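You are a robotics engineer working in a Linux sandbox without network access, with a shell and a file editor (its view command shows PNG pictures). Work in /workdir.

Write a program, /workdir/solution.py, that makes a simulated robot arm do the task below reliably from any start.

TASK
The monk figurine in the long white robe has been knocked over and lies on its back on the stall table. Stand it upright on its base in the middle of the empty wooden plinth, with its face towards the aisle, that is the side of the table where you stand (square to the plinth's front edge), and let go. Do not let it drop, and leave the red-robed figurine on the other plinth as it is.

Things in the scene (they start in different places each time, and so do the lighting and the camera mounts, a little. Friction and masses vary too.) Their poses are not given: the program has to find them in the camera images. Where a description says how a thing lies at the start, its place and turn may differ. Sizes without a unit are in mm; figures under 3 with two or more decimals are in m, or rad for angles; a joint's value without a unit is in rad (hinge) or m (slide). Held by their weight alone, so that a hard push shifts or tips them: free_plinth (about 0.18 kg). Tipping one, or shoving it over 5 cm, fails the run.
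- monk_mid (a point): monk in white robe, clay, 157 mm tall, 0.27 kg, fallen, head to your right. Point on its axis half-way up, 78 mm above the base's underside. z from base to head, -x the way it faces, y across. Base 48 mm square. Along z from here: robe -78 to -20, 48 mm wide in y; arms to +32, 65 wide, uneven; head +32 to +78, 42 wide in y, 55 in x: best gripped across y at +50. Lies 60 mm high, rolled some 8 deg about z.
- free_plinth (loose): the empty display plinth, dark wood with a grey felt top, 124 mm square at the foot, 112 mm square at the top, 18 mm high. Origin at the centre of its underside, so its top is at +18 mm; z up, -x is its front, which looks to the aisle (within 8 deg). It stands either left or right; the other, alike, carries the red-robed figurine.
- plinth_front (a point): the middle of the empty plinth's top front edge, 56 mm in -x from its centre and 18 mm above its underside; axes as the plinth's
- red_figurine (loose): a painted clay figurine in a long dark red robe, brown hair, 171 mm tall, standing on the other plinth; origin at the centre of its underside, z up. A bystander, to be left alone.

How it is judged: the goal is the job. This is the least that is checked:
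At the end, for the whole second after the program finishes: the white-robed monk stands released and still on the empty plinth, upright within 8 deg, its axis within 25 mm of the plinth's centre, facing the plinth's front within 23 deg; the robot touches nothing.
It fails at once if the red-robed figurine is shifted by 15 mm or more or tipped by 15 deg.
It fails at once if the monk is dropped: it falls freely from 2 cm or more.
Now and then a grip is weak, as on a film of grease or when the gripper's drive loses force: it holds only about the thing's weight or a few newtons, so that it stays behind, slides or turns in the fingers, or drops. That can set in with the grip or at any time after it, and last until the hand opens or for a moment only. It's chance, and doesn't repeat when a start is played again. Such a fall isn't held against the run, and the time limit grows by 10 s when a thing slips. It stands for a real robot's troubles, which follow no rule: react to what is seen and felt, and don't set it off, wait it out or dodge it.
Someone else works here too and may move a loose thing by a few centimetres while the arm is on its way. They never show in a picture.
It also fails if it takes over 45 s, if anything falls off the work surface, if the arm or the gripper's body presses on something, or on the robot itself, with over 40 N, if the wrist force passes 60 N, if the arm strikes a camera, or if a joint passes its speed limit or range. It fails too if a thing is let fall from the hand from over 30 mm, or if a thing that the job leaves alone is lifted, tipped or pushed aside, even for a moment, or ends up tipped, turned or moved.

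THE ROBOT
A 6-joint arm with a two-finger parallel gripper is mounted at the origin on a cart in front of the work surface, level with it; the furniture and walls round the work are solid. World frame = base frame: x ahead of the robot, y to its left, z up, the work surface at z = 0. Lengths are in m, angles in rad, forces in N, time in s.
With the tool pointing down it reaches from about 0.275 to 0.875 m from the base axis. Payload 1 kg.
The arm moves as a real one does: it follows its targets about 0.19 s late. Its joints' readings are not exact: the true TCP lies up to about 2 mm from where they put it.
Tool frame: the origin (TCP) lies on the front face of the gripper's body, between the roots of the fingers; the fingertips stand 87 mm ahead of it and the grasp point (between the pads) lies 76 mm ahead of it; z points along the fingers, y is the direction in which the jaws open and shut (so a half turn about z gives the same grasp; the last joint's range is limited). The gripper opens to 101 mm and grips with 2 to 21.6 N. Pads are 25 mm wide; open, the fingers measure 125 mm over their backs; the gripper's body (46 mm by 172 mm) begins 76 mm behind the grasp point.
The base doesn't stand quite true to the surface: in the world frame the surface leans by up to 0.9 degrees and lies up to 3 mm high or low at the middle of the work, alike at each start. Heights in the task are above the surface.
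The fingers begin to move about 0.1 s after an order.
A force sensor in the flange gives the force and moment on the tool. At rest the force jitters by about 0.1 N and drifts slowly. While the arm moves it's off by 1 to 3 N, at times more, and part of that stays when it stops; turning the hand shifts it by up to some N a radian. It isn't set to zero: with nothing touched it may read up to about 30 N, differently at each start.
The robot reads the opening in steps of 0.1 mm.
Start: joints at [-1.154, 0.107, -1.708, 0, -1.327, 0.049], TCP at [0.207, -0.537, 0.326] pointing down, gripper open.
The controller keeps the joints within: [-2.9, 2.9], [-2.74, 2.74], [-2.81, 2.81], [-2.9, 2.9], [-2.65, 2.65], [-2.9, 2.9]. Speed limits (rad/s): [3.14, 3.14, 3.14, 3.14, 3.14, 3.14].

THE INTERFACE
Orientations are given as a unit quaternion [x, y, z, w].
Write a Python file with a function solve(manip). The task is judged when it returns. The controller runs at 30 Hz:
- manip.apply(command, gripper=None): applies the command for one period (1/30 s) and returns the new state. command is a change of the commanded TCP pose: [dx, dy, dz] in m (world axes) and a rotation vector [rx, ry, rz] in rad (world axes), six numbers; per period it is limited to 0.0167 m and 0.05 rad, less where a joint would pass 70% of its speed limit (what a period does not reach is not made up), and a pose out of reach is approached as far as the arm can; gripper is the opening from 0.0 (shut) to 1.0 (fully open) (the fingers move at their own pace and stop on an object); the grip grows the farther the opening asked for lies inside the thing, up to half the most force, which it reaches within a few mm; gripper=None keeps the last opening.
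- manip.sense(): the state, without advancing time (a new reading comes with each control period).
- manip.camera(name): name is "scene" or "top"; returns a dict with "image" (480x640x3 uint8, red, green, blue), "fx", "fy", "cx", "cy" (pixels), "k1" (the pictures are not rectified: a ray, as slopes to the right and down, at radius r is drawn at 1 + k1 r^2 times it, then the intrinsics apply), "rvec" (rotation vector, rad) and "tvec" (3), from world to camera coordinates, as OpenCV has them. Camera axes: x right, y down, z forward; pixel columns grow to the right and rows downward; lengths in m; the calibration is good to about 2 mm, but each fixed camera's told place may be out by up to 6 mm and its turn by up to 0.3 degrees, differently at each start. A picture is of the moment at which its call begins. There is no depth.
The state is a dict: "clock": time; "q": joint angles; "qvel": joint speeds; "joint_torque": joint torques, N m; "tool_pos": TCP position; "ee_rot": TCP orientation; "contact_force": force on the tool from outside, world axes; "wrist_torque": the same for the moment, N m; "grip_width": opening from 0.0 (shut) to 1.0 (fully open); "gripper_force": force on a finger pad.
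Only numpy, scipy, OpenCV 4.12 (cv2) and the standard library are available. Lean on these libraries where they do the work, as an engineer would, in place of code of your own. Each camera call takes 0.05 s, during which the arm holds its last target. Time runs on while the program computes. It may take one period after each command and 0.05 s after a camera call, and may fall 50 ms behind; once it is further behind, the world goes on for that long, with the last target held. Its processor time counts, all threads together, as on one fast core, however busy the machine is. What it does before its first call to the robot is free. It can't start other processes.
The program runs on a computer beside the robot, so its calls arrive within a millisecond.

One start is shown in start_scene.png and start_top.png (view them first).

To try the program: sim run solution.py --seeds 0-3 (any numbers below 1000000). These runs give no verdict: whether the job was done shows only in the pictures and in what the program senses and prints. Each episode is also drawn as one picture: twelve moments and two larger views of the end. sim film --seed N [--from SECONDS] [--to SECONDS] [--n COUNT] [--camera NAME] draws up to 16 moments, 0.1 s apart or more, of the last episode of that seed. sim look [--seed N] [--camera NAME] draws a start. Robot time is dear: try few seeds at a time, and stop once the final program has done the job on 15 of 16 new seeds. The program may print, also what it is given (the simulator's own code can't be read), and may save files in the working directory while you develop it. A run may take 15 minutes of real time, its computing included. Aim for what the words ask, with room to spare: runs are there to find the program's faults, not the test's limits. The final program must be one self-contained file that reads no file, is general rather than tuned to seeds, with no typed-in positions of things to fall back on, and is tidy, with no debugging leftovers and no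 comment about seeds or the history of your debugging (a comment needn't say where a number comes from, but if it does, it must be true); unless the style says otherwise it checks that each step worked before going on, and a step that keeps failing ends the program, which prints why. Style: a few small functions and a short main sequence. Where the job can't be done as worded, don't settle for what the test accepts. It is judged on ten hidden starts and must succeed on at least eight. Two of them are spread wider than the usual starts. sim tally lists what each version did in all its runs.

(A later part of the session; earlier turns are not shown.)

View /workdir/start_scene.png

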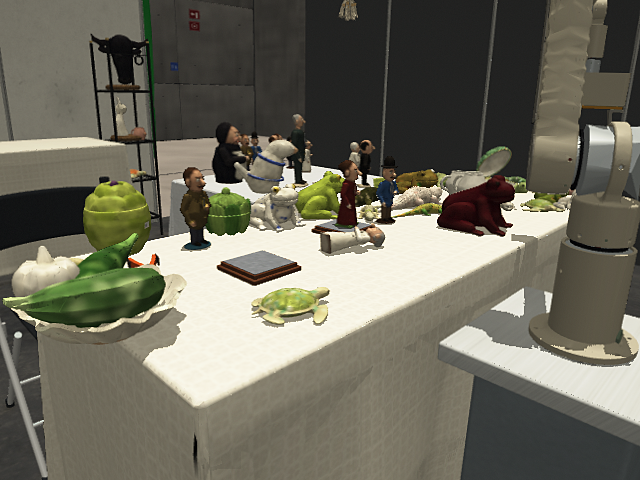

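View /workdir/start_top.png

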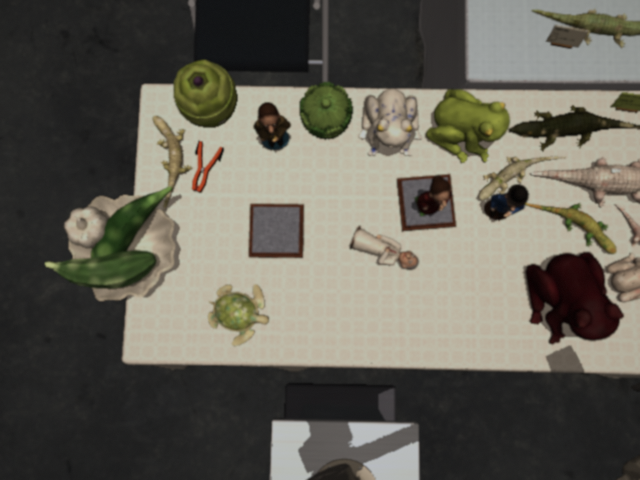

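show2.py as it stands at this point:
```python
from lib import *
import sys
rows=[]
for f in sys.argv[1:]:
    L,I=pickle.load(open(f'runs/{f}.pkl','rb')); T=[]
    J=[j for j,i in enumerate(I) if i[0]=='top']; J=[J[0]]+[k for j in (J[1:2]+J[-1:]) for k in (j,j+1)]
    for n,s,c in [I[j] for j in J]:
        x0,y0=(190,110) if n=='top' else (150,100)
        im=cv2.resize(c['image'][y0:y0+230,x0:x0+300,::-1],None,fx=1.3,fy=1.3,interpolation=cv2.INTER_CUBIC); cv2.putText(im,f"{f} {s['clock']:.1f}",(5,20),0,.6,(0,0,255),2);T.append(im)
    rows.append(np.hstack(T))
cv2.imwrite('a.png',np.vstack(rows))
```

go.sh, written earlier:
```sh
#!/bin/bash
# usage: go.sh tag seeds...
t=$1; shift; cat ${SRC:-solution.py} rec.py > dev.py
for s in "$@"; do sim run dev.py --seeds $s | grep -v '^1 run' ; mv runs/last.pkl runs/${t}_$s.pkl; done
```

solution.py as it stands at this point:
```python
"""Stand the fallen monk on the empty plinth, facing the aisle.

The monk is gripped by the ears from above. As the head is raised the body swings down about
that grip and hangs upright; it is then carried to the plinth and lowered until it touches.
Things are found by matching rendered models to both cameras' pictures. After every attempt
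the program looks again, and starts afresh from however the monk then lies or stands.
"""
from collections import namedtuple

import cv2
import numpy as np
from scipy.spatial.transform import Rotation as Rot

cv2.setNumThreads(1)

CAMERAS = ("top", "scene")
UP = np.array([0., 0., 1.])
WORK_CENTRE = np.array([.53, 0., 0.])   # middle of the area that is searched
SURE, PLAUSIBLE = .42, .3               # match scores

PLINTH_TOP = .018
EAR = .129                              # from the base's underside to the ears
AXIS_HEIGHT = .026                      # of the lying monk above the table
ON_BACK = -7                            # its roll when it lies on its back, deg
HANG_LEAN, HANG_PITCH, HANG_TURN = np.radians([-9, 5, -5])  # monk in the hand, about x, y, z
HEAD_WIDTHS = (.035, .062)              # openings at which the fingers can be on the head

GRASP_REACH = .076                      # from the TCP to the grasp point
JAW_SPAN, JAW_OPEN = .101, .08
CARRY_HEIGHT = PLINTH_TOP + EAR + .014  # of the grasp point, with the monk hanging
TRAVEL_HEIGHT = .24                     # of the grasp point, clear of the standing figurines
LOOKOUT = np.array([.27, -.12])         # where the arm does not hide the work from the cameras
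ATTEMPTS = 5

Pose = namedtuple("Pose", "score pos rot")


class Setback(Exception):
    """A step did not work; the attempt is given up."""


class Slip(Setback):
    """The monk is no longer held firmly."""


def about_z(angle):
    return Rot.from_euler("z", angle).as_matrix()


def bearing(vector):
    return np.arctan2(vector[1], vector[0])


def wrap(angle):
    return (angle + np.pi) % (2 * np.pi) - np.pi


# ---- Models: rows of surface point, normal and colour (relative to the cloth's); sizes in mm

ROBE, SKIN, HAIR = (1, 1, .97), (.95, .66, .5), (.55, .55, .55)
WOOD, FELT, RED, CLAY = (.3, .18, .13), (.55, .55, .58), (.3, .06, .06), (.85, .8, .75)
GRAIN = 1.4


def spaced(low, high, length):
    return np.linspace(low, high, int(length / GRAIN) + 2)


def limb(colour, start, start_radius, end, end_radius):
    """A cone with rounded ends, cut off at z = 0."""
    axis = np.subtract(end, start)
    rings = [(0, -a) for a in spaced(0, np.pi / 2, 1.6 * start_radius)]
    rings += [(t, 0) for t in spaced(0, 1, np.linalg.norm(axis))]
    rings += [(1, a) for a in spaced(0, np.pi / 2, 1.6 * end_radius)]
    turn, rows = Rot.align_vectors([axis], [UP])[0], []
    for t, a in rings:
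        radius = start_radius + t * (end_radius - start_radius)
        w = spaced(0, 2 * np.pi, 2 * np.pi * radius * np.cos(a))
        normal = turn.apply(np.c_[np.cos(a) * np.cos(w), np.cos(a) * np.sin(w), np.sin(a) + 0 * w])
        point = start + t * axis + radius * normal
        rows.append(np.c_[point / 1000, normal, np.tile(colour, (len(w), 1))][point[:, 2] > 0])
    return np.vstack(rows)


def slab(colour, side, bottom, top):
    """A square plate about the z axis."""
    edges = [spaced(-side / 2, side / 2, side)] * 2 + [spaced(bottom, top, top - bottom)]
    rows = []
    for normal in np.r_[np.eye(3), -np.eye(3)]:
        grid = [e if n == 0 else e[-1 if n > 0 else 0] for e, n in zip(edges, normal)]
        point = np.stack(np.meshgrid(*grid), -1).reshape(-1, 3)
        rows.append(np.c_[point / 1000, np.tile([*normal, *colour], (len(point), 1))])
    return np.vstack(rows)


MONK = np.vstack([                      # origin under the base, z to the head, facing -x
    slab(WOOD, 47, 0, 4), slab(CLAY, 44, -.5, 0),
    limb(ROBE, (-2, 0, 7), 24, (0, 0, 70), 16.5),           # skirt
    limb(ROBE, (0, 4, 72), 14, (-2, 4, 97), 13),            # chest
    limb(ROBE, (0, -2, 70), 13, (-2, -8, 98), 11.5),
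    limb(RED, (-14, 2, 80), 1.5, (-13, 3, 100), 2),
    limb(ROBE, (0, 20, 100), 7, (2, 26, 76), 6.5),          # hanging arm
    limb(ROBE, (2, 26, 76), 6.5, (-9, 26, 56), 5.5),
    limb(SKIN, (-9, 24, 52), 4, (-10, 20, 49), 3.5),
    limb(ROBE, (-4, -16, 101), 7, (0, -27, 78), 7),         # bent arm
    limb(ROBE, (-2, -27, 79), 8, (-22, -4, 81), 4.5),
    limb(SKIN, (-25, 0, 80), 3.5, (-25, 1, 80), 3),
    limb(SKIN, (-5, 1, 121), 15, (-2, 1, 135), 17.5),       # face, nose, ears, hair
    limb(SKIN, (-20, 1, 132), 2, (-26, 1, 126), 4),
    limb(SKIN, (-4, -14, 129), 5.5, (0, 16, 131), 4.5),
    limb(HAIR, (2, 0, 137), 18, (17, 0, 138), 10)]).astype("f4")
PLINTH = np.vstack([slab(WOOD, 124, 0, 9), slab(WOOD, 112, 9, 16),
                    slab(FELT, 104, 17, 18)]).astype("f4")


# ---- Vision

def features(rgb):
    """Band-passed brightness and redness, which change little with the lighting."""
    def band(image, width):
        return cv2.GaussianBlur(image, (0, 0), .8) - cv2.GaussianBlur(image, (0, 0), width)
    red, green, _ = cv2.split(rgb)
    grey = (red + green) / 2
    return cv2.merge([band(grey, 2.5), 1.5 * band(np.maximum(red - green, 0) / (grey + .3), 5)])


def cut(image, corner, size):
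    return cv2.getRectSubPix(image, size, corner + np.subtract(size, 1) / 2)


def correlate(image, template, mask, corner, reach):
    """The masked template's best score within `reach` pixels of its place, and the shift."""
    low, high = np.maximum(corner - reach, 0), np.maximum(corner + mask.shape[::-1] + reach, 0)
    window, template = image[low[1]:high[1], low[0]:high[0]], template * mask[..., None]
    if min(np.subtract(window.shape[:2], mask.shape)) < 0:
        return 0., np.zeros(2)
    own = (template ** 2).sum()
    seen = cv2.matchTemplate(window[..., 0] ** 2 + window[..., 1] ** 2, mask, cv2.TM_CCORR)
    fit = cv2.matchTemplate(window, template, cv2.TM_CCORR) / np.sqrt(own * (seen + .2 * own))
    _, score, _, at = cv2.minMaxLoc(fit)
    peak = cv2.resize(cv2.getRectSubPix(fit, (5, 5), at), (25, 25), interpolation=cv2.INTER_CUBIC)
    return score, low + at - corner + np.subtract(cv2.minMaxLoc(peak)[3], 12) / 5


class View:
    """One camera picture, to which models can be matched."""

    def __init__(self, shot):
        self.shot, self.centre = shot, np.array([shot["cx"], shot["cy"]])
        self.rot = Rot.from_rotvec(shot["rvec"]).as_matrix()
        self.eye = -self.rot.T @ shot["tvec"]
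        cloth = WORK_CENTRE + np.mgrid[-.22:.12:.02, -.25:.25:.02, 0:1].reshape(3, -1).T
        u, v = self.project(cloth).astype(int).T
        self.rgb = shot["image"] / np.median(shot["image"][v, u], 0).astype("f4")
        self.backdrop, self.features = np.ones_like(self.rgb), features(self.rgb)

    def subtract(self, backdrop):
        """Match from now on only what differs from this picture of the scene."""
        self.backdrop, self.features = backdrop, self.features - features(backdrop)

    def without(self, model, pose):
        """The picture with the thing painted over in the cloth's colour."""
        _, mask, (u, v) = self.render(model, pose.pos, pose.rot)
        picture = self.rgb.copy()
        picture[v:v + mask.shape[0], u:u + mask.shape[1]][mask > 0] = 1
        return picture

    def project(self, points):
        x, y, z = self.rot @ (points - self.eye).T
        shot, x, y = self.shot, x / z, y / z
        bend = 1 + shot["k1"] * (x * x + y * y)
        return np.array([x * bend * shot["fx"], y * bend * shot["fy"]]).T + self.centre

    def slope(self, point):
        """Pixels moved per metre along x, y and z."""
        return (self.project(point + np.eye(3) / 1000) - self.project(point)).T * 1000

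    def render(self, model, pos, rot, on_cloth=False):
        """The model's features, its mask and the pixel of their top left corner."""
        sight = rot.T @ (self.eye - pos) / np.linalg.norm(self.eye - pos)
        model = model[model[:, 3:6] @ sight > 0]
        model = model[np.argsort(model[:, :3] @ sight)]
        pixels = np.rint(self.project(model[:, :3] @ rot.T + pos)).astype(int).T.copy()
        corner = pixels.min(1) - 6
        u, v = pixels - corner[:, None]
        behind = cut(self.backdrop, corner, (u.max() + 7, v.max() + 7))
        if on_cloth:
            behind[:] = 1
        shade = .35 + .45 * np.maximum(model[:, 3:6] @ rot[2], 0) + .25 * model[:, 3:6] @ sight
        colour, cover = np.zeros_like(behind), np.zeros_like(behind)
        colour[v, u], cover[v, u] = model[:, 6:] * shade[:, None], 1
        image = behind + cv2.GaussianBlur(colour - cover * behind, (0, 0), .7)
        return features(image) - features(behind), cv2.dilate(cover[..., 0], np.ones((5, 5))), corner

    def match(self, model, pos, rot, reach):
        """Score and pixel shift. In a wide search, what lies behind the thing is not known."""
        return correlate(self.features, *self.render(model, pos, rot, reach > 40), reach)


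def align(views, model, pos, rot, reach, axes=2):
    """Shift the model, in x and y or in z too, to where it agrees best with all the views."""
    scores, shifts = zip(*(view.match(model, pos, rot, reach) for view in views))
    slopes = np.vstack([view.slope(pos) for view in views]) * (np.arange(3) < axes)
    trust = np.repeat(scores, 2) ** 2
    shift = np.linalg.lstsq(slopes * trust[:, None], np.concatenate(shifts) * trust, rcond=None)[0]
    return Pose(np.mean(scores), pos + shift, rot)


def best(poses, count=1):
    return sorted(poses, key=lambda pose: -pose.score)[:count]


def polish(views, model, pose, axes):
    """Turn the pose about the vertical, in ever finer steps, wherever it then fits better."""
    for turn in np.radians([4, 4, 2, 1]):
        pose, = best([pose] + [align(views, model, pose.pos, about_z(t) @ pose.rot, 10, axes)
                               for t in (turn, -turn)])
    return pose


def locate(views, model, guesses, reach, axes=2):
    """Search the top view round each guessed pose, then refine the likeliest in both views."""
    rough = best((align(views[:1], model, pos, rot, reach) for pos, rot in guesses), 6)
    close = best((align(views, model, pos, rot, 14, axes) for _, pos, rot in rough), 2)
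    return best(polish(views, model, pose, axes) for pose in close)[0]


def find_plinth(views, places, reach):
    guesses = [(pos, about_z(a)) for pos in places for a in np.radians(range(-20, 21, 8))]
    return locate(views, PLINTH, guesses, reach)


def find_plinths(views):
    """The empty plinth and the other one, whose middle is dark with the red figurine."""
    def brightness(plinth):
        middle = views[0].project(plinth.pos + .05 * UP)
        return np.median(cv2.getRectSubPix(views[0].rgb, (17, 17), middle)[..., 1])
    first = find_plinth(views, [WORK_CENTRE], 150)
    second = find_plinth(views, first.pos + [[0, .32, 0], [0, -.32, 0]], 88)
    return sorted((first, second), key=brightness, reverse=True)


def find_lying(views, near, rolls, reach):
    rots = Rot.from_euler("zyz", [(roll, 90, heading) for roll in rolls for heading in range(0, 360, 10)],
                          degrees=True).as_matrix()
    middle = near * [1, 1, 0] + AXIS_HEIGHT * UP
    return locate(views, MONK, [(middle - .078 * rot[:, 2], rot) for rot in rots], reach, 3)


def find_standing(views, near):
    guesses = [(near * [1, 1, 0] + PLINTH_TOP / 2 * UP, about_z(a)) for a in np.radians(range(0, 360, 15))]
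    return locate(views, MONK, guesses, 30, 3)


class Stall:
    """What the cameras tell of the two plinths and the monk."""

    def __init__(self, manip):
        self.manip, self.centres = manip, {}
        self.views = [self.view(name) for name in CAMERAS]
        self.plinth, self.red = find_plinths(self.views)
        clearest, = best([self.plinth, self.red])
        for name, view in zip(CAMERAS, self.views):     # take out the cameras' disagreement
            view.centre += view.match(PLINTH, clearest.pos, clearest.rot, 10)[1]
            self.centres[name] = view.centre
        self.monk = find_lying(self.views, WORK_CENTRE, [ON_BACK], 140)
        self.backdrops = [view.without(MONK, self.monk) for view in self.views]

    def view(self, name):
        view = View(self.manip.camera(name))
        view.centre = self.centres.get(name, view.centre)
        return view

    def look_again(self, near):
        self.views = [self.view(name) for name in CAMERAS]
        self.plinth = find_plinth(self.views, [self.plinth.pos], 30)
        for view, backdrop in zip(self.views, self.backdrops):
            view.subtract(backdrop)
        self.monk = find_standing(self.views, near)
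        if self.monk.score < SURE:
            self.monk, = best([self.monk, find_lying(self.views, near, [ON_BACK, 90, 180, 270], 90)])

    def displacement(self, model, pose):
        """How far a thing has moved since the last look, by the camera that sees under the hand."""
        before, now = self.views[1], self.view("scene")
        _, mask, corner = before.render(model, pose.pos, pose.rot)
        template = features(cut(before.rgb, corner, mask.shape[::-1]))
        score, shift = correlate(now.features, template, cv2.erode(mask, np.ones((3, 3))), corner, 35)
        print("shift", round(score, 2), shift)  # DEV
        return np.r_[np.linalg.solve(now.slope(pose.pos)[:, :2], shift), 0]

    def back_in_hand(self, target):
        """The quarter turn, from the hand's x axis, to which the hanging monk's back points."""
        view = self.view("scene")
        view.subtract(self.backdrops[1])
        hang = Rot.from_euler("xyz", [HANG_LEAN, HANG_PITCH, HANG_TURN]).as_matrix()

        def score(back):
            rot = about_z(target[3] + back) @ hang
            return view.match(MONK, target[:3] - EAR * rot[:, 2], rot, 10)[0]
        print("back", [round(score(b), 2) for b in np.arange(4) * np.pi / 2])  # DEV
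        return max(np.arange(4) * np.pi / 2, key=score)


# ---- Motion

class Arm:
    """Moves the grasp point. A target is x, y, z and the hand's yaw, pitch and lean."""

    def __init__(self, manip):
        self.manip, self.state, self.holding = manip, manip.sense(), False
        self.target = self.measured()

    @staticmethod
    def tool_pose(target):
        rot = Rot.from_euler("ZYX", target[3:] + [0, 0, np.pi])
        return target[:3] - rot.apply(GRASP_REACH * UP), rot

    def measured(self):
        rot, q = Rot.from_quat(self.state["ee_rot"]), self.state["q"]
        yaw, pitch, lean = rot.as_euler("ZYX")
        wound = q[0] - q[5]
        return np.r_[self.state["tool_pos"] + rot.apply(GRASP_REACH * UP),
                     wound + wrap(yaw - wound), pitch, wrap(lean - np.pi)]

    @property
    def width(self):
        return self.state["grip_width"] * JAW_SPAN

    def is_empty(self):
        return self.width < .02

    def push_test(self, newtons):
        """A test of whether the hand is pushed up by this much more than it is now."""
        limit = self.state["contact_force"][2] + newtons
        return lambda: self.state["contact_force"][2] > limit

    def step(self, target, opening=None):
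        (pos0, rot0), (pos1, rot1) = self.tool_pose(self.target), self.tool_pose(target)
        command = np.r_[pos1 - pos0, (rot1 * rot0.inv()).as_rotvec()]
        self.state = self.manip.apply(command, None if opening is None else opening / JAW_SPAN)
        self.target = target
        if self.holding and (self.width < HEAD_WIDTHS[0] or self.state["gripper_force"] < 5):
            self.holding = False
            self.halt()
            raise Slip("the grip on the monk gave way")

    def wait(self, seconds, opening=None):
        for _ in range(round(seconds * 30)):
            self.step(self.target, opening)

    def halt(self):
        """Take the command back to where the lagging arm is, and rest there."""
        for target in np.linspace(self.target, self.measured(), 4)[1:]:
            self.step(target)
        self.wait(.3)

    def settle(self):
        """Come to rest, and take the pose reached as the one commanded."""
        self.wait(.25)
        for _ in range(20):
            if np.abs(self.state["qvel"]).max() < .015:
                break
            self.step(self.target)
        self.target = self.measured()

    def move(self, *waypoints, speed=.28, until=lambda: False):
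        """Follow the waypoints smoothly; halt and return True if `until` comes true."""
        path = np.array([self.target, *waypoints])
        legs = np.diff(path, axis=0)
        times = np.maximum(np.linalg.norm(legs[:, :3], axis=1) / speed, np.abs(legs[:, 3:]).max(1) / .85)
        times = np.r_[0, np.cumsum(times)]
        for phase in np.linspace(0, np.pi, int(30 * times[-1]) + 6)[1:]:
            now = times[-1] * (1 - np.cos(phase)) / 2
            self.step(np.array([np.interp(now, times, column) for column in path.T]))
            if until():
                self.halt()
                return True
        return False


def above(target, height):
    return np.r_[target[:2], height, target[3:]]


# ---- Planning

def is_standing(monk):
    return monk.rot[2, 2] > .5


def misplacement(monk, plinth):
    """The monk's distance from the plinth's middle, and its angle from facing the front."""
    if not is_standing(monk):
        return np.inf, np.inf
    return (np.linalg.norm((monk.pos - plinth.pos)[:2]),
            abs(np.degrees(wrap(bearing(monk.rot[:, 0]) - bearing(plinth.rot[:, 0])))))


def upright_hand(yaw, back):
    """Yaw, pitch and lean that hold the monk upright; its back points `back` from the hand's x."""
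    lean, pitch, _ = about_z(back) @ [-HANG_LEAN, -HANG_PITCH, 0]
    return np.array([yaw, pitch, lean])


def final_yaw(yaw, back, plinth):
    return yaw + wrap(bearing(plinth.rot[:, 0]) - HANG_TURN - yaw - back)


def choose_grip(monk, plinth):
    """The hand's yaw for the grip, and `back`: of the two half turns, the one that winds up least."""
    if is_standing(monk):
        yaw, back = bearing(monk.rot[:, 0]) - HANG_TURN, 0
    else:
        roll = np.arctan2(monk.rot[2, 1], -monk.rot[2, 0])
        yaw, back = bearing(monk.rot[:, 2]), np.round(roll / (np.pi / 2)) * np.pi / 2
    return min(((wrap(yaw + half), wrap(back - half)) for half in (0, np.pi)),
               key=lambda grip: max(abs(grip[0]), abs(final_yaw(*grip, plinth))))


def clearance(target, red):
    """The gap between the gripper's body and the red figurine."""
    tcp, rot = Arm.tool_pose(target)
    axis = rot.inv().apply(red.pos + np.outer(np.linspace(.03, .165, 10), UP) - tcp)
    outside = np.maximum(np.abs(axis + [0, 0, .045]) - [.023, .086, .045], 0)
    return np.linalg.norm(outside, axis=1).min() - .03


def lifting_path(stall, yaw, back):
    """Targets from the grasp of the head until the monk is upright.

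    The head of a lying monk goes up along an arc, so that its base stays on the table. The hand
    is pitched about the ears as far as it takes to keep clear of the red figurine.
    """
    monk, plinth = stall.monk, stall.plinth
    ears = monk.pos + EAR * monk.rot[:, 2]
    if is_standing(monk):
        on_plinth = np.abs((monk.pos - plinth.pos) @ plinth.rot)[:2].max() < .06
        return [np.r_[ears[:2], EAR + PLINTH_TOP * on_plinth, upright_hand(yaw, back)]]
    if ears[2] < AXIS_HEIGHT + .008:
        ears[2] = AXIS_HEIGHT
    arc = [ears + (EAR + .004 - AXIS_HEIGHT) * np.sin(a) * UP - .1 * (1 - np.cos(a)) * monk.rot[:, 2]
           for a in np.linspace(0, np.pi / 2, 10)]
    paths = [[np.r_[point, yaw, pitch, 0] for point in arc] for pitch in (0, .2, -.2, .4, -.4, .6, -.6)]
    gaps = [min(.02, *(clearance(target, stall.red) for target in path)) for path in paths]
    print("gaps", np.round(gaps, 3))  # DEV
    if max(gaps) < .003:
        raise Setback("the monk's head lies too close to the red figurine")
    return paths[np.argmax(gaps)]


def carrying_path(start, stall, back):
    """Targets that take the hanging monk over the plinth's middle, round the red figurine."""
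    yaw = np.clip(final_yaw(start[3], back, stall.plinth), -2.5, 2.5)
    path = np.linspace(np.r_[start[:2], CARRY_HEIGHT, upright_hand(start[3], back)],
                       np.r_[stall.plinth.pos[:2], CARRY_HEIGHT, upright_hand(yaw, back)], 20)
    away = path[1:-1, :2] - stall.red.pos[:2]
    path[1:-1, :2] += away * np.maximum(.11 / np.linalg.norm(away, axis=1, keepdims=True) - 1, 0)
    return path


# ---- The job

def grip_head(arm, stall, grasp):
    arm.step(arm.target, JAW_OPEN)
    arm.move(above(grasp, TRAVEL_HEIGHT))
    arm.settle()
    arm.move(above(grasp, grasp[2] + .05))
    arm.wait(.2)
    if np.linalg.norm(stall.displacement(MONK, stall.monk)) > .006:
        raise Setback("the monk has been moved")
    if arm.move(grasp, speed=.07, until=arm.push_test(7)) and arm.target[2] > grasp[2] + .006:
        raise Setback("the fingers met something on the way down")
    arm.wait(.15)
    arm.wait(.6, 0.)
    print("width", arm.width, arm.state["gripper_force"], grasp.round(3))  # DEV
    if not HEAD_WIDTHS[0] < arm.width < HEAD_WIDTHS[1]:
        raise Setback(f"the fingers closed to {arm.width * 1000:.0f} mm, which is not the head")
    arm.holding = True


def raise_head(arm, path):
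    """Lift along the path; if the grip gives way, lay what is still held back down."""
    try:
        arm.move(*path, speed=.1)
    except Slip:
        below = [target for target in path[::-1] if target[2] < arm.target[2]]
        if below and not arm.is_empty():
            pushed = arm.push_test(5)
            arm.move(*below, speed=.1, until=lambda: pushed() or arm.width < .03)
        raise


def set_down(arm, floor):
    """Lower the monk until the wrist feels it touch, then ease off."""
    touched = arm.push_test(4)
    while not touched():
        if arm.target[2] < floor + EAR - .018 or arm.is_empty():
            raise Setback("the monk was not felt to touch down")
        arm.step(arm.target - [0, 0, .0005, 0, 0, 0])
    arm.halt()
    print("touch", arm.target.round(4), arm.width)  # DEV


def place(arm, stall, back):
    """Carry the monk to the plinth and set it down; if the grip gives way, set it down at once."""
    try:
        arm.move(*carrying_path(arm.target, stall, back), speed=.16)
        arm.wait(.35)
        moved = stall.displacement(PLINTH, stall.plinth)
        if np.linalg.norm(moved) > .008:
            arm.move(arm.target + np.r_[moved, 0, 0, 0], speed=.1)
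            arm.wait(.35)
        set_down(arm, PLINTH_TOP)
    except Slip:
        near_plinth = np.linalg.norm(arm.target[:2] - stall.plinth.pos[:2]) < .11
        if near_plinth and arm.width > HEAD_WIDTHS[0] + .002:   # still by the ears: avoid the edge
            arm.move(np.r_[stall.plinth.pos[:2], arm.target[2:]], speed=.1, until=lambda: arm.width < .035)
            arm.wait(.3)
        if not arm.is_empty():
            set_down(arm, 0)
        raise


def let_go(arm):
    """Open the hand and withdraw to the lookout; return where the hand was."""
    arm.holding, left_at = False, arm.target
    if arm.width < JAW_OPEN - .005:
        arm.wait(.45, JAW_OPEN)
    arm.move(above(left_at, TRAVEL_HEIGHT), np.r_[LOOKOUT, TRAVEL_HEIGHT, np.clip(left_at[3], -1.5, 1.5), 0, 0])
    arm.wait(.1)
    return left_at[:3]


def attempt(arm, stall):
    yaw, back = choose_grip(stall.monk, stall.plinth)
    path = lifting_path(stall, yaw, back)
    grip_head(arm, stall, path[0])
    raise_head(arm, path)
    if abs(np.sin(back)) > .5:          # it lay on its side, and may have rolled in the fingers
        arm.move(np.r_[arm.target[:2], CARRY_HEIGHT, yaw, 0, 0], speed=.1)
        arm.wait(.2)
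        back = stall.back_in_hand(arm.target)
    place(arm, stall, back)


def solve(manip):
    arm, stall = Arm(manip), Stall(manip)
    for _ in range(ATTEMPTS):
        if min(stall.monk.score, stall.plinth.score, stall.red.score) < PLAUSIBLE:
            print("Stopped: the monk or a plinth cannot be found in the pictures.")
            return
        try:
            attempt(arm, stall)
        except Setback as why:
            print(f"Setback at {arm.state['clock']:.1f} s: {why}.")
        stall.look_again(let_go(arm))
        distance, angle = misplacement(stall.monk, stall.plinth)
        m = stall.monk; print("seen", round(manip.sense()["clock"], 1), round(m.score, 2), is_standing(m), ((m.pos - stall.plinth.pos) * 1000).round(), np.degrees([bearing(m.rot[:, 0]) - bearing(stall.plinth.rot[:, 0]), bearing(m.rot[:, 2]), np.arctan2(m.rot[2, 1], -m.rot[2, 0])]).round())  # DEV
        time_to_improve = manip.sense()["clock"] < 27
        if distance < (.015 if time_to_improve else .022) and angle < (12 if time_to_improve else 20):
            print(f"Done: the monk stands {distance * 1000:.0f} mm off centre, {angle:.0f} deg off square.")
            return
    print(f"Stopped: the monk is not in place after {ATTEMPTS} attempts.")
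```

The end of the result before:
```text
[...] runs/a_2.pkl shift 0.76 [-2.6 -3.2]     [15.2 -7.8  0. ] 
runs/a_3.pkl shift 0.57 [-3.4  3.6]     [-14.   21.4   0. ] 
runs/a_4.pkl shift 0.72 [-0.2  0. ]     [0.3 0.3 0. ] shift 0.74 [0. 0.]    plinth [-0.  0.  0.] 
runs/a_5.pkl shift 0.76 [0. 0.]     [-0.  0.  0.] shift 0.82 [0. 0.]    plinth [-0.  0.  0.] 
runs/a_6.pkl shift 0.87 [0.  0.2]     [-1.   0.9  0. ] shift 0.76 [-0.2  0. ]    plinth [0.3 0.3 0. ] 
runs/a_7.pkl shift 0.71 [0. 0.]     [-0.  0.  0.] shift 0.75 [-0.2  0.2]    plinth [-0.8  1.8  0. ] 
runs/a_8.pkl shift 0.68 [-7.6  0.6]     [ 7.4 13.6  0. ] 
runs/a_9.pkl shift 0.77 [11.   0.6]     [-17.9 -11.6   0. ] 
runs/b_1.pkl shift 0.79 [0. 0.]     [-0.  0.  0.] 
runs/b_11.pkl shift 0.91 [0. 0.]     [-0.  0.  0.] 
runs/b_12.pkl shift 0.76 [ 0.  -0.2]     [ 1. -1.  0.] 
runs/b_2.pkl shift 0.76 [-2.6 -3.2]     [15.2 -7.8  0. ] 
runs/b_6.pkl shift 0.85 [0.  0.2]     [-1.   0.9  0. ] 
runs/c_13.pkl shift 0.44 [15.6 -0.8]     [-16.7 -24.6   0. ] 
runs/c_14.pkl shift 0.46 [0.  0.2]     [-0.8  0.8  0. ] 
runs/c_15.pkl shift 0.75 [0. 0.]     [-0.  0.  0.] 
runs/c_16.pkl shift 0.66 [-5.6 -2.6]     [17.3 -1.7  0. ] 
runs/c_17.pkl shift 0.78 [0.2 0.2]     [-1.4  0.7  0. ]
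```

```bash
cd /workdir; python3 - <<'E'
s=open('solution.py').read()
s=s.replace('''    if max(gaps) < .003:
        raise Setback("the monk's head lies too close to the red figurine")
    return paths[np.argmax(gaps)]
''','''    if max(gaps) < .003:
        raise Hopeless("the monk's head lies too close to the red figurine")
    return paths[np.argmax(gaps)]
''')
s=s.replace('''def about_z(''','''class Hopeless(Exception):
    """The job cannot go on; the program ends."""


def about_z(''',1)
a=s.index('def attempt(')
s=s[:a]+s[a:].replace('''def attempt(arm, stall):
''','''def attempt(arm, stall):
    if min(stall.monk.score, stall.plinth.score, stall.red.score) < PLAUSIBLE:
        raise Hopeless("the monk or a plinth cannot be found in the pictures")
''').replace('''        if min(stall.monk.score, stall.plinth.score, stall.red.score) < PLAUSIBLE:
            print("Stopped: the monk or a plinth cannot be found in the pictures.")
            return
''','').replace('''        stall.look_again(let''','''        except Hopeless as why:
            print(f"Stopped: {why}.")
            return
        stall.look_again(let''')
open('solution.py','w').write(s)
E
for p in "13 1.0" "16 3.0" "17 3.5" "18 1.3" "19 4.2"; do set -- $p; echo $2 > inj; ./go.sh d $1 | grep -v -e drawn -e printed; done; echo 0 > inj; python3 show2.py d_{13,16,17,18,19}
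```

View /workdir/a.png

```text
seed 13: ran (43.16 s, 5.16 s of it while the program computed)
  peaks (forces smoothed over 0.04 s; joint_speed as a share of its limit): {'wrist_N': 3.98, 'joint_speed': 0.63}; upsets: ['white_monk was moved 32 mm at 3.8 s']
    gaps [0.013 0.013 0.013 0.014 0.013 0.015 0.016]
    shift 0.45 [15.6 -0.8]
    Setback at 5.3 s: the monk has been moved.
    seen 9.0 0.57 False [-44. 309.  24.] [ 172. -102.   -7.]
    gaps [0.02 0.02 0.02 0.02 0.02 0.02 0.02]
    shift 0.75 [0. 0.]
    width 0.03983053404804448 10.79952629545005 [ 0.517  0.057  0.026 -1.78   0.     0.   ]
    Setback at 15.0 s: the grip on the monk gave way.
    seen 19.1 0.54 False [-55. 315.  23.] [181. -93.  -7.]
    gaps [0.019 0.019 0.019 0.02  0.019 0.02  0.02 ]
    shift 0.88 [0. 0.]
    width 0.03983053404804448 10.793318832584191 [ 0.526  0.06   0.026 -1.623  0.6    0.   ]
    shift 0.78 [-0.2  0. ]
    touch [ 0.5897 -0.1257  0.1555  0.0181 -0.0908  0.1576] 0.037119555290847726
    seen 32.4 0.67 True [18. 16. 15.] [-17.   0. 180.]
    shift 0.83 [0. 0.]
    width 0.039517728806829466 10.800336536485702 [ 0.606 -0.11   0.147 -0.279 -0.087  0.157]
    shift 0.76 [0. 0.]
    touch [ 0.5908 -0.1261  0.1491  0.0167 -0.0958  0.1571] 0.039517728806829466
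    seen 41.9 0.64 True [ 3. -2. 14.] [ -5.   0. 180.]
    Done: the monk stands 4 mm off centre, 5 deg off square.
seed 16: ran (38.96 s, 5.61 s of it while the program computed)
  peaks (forces smoothed over 0.04 s; joint_speed as a share of its limit): {'wrist_N': 5.47, 'joint_speed': 0.61}; upsets: ['white_monk was moved 20 mm at 3.5 s']
    gaps [0.02 0.02 0.02 0.02 0.02 0.02 0.02]
    shift 0.66 [-5.4 -2.6]
    Setback at 4.9 s: the monk has been moved.
    seen 8.4 0.57 False [-70. 254.  26.] [-172.  -84.   -7.]
    gaps [0.02 0.02 0.02 0.02 0.02 0.02 0.02]
    shift 0.78 [0.  0.2]
    width 0.03983053404804448 10.800025468452077 [ 0.502  0.013  0.026 -1.466  0.     0.   ]
    Setback at 16.0 s: the monk was not felt to touch down.
    seen 19.5 0.49 False [-49. 153.  25.] [ -9.  80. -90.]
    gaps [0.012 0.012 0.012 0.012 0.014 0.012 0.02 ]
    shift 0.72 [0. 0.]
    width 0.044626881080007945 9.98411416494946 [ 0.533  0.169  0.026  1.396 -0.6    0.   ]
    back [0.25, 0.34, 0.26, 0.3]
    shift 0.23 [ 3.  -3.2]
    touch [ 0.5733 -0.1369  0.1573 -1.4998  0.1532  0.0916] 0.03722382370458606
    seen 37.7 0.33 False [44. 10.  3.] [143.  31. 180.]
    Stopped: the monk or a plinth cannot be found in the pictures.
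seed 17: stopped at 45.00 s: out of time (45.0 s, 4.26 s of it while the program computed)
  peaks (forces smoothed over 0.04 s; joint_speed as a share of its limit): {'wrist_N': 6.8, 'joint_speed': 0.45}
    gaps [ 0.02   0.002  0.02  -0.005  0.02  -0.005  0.02 ]
    shift 0.81 [0.2 0.2]
    width 0.03983053404804448 10.7996069638466 [ 0.565 -0.048  0.026 -1.885  0.     0.   ]
    touch [ 0.6191  0.1628  0.1618 -0.6205 -0.0913  0.1587] 0.03534699225729601
    Setback at 11.1 s: the grip on the monk gave way.
    seen 15.4 0.35 False [ -16. -111.   25.] [  0. -92.  90.]
    gaps [ 0.02   0.02   0.02   0.02   0.02  -0.002  0.02 ]
    shift 0.87 [0. 0.]
    width 0.04400127059757793 9.342082995696366 [ 0.61  -0.007  0.026 -1.606  0.     0.   ]
    back [0.38, 0.3, 0.35, 0.28]
    shift 0.77 [-0.2  0. ]
    touch [ 0.6327  0.2335  0.1442  0.0527 -0.0935  0.1607] 0.036389676394679375
    seen 31.7 0.6 False [-22. -26.  30.] [-50.  39.  -7.]
    gaps [0.02 0.02 0.02 0.02 0.02 0.02 0.02]
    shift 0.82 [0.  0.2]
    width 0.03941346039309113 10.800045050402218 [0.708 0.288 0.026 0.681 0.    0.   ]
    shift 0.68 [-0.4 -0.2]
    touch [ 0.6318  0.2334  0.1469  0.0701 -0.0941  0.1571] 0.03910065515187612
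seed 18: ran (33.63 s, 5.1 s of it while the program computed)
  peaks (forces smoothed over 0.04 s; joint_speed as a share of its limit): {'wrist_N': 3.27, 'joint_speed': 0.58}; upsets: ['white_monk was moved 35 mm at 4.5 s']
    gaps [0.02  0.02  0.02  0.02  0.02  0.02  0.007]
    shift 0.63 [-15.4  -0.8]
    Setback at 5.0 s: the monk has been moved.
    seen 8.6 0.61 False [-58. 250.  24.] [186. -91.  -7.]
    gaps [ 0.02   0.02   0.019  0.02   0.004  0.02  -0.011]
    shift 0.76 [0.  0.2]
    width 0.03983053404804448 10.799703624215908 [ 0.564  0.006  0.026 -1.588  0.     0.   ]
    Setback at 15.0 s: the grip on the monk gave way.
    seen 19.3 0.58 False [-72. 226.  25.] [-163.  -80.   -7.]
    gaps [ 0.02   0.02   0.02   0.02   0.011  0.02  -0.002]
    shift 0.75 [0.  0.2]
    width 0.03983053404804448 10.800722367439448 [ 0.574 -0.017  0.026 -1.396  0.     0.   ]
    shift 0.55 [-0.2  0.2]
    touch [ 0.6267 -0.1156  0.1477 -0.0346 -0.0929  0.1588] 0.039621997220567806
    seen 32.3 0.67 True [-14.   4.  17.] [  3.   0. 180.]
    Done: the monk stands 14 mm off centre, 3 deg off square.
seed 19: ran (26.21 s, 2.12 s of it while the program computed)
  peaks (forces smoothed over 0.04 s; joint_speed as a share of its limit): {'wrist_N': 7.24, 'joint_speed': 0.56}
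    gaps [0.02 0.02 0.02 0.02 0.02 0.02 0.02]
    shift 0.67 [0.  0.2]
    width 0.03983053404804448 10.799542328895768 [ 0.543 -0.025  0.026 -1.763  0.     0.   ]
    touch [ 0.6606 -0.1198  0.1615 -0.0563 -0.091   0.1532] 0.036911018463371054
    Setback at 12.0 s: the grip on the monk gave way.
    seen 14.9 0.69 True [ 1.  7. 20.] [ 21.   0. 180.]
    shift 0.82 [0. 0.]
    width 0.039517728806829466 10.800128866103478 [ 0.658 -0.117  0.147  0.332 -0.087  0.157]
    shift 0.77 [ 0.2 -0.2]
    touch [ 0.6583 -0.124   0.1496 -0.0345 -0.0949  0.1554] 0.039517728806829466
    seen 24.9 0.69 True [-4.  1. 20.] [  3.   0. 180.]
    Done: the monk stands 4 mm off centre, 3 deg off square.
```

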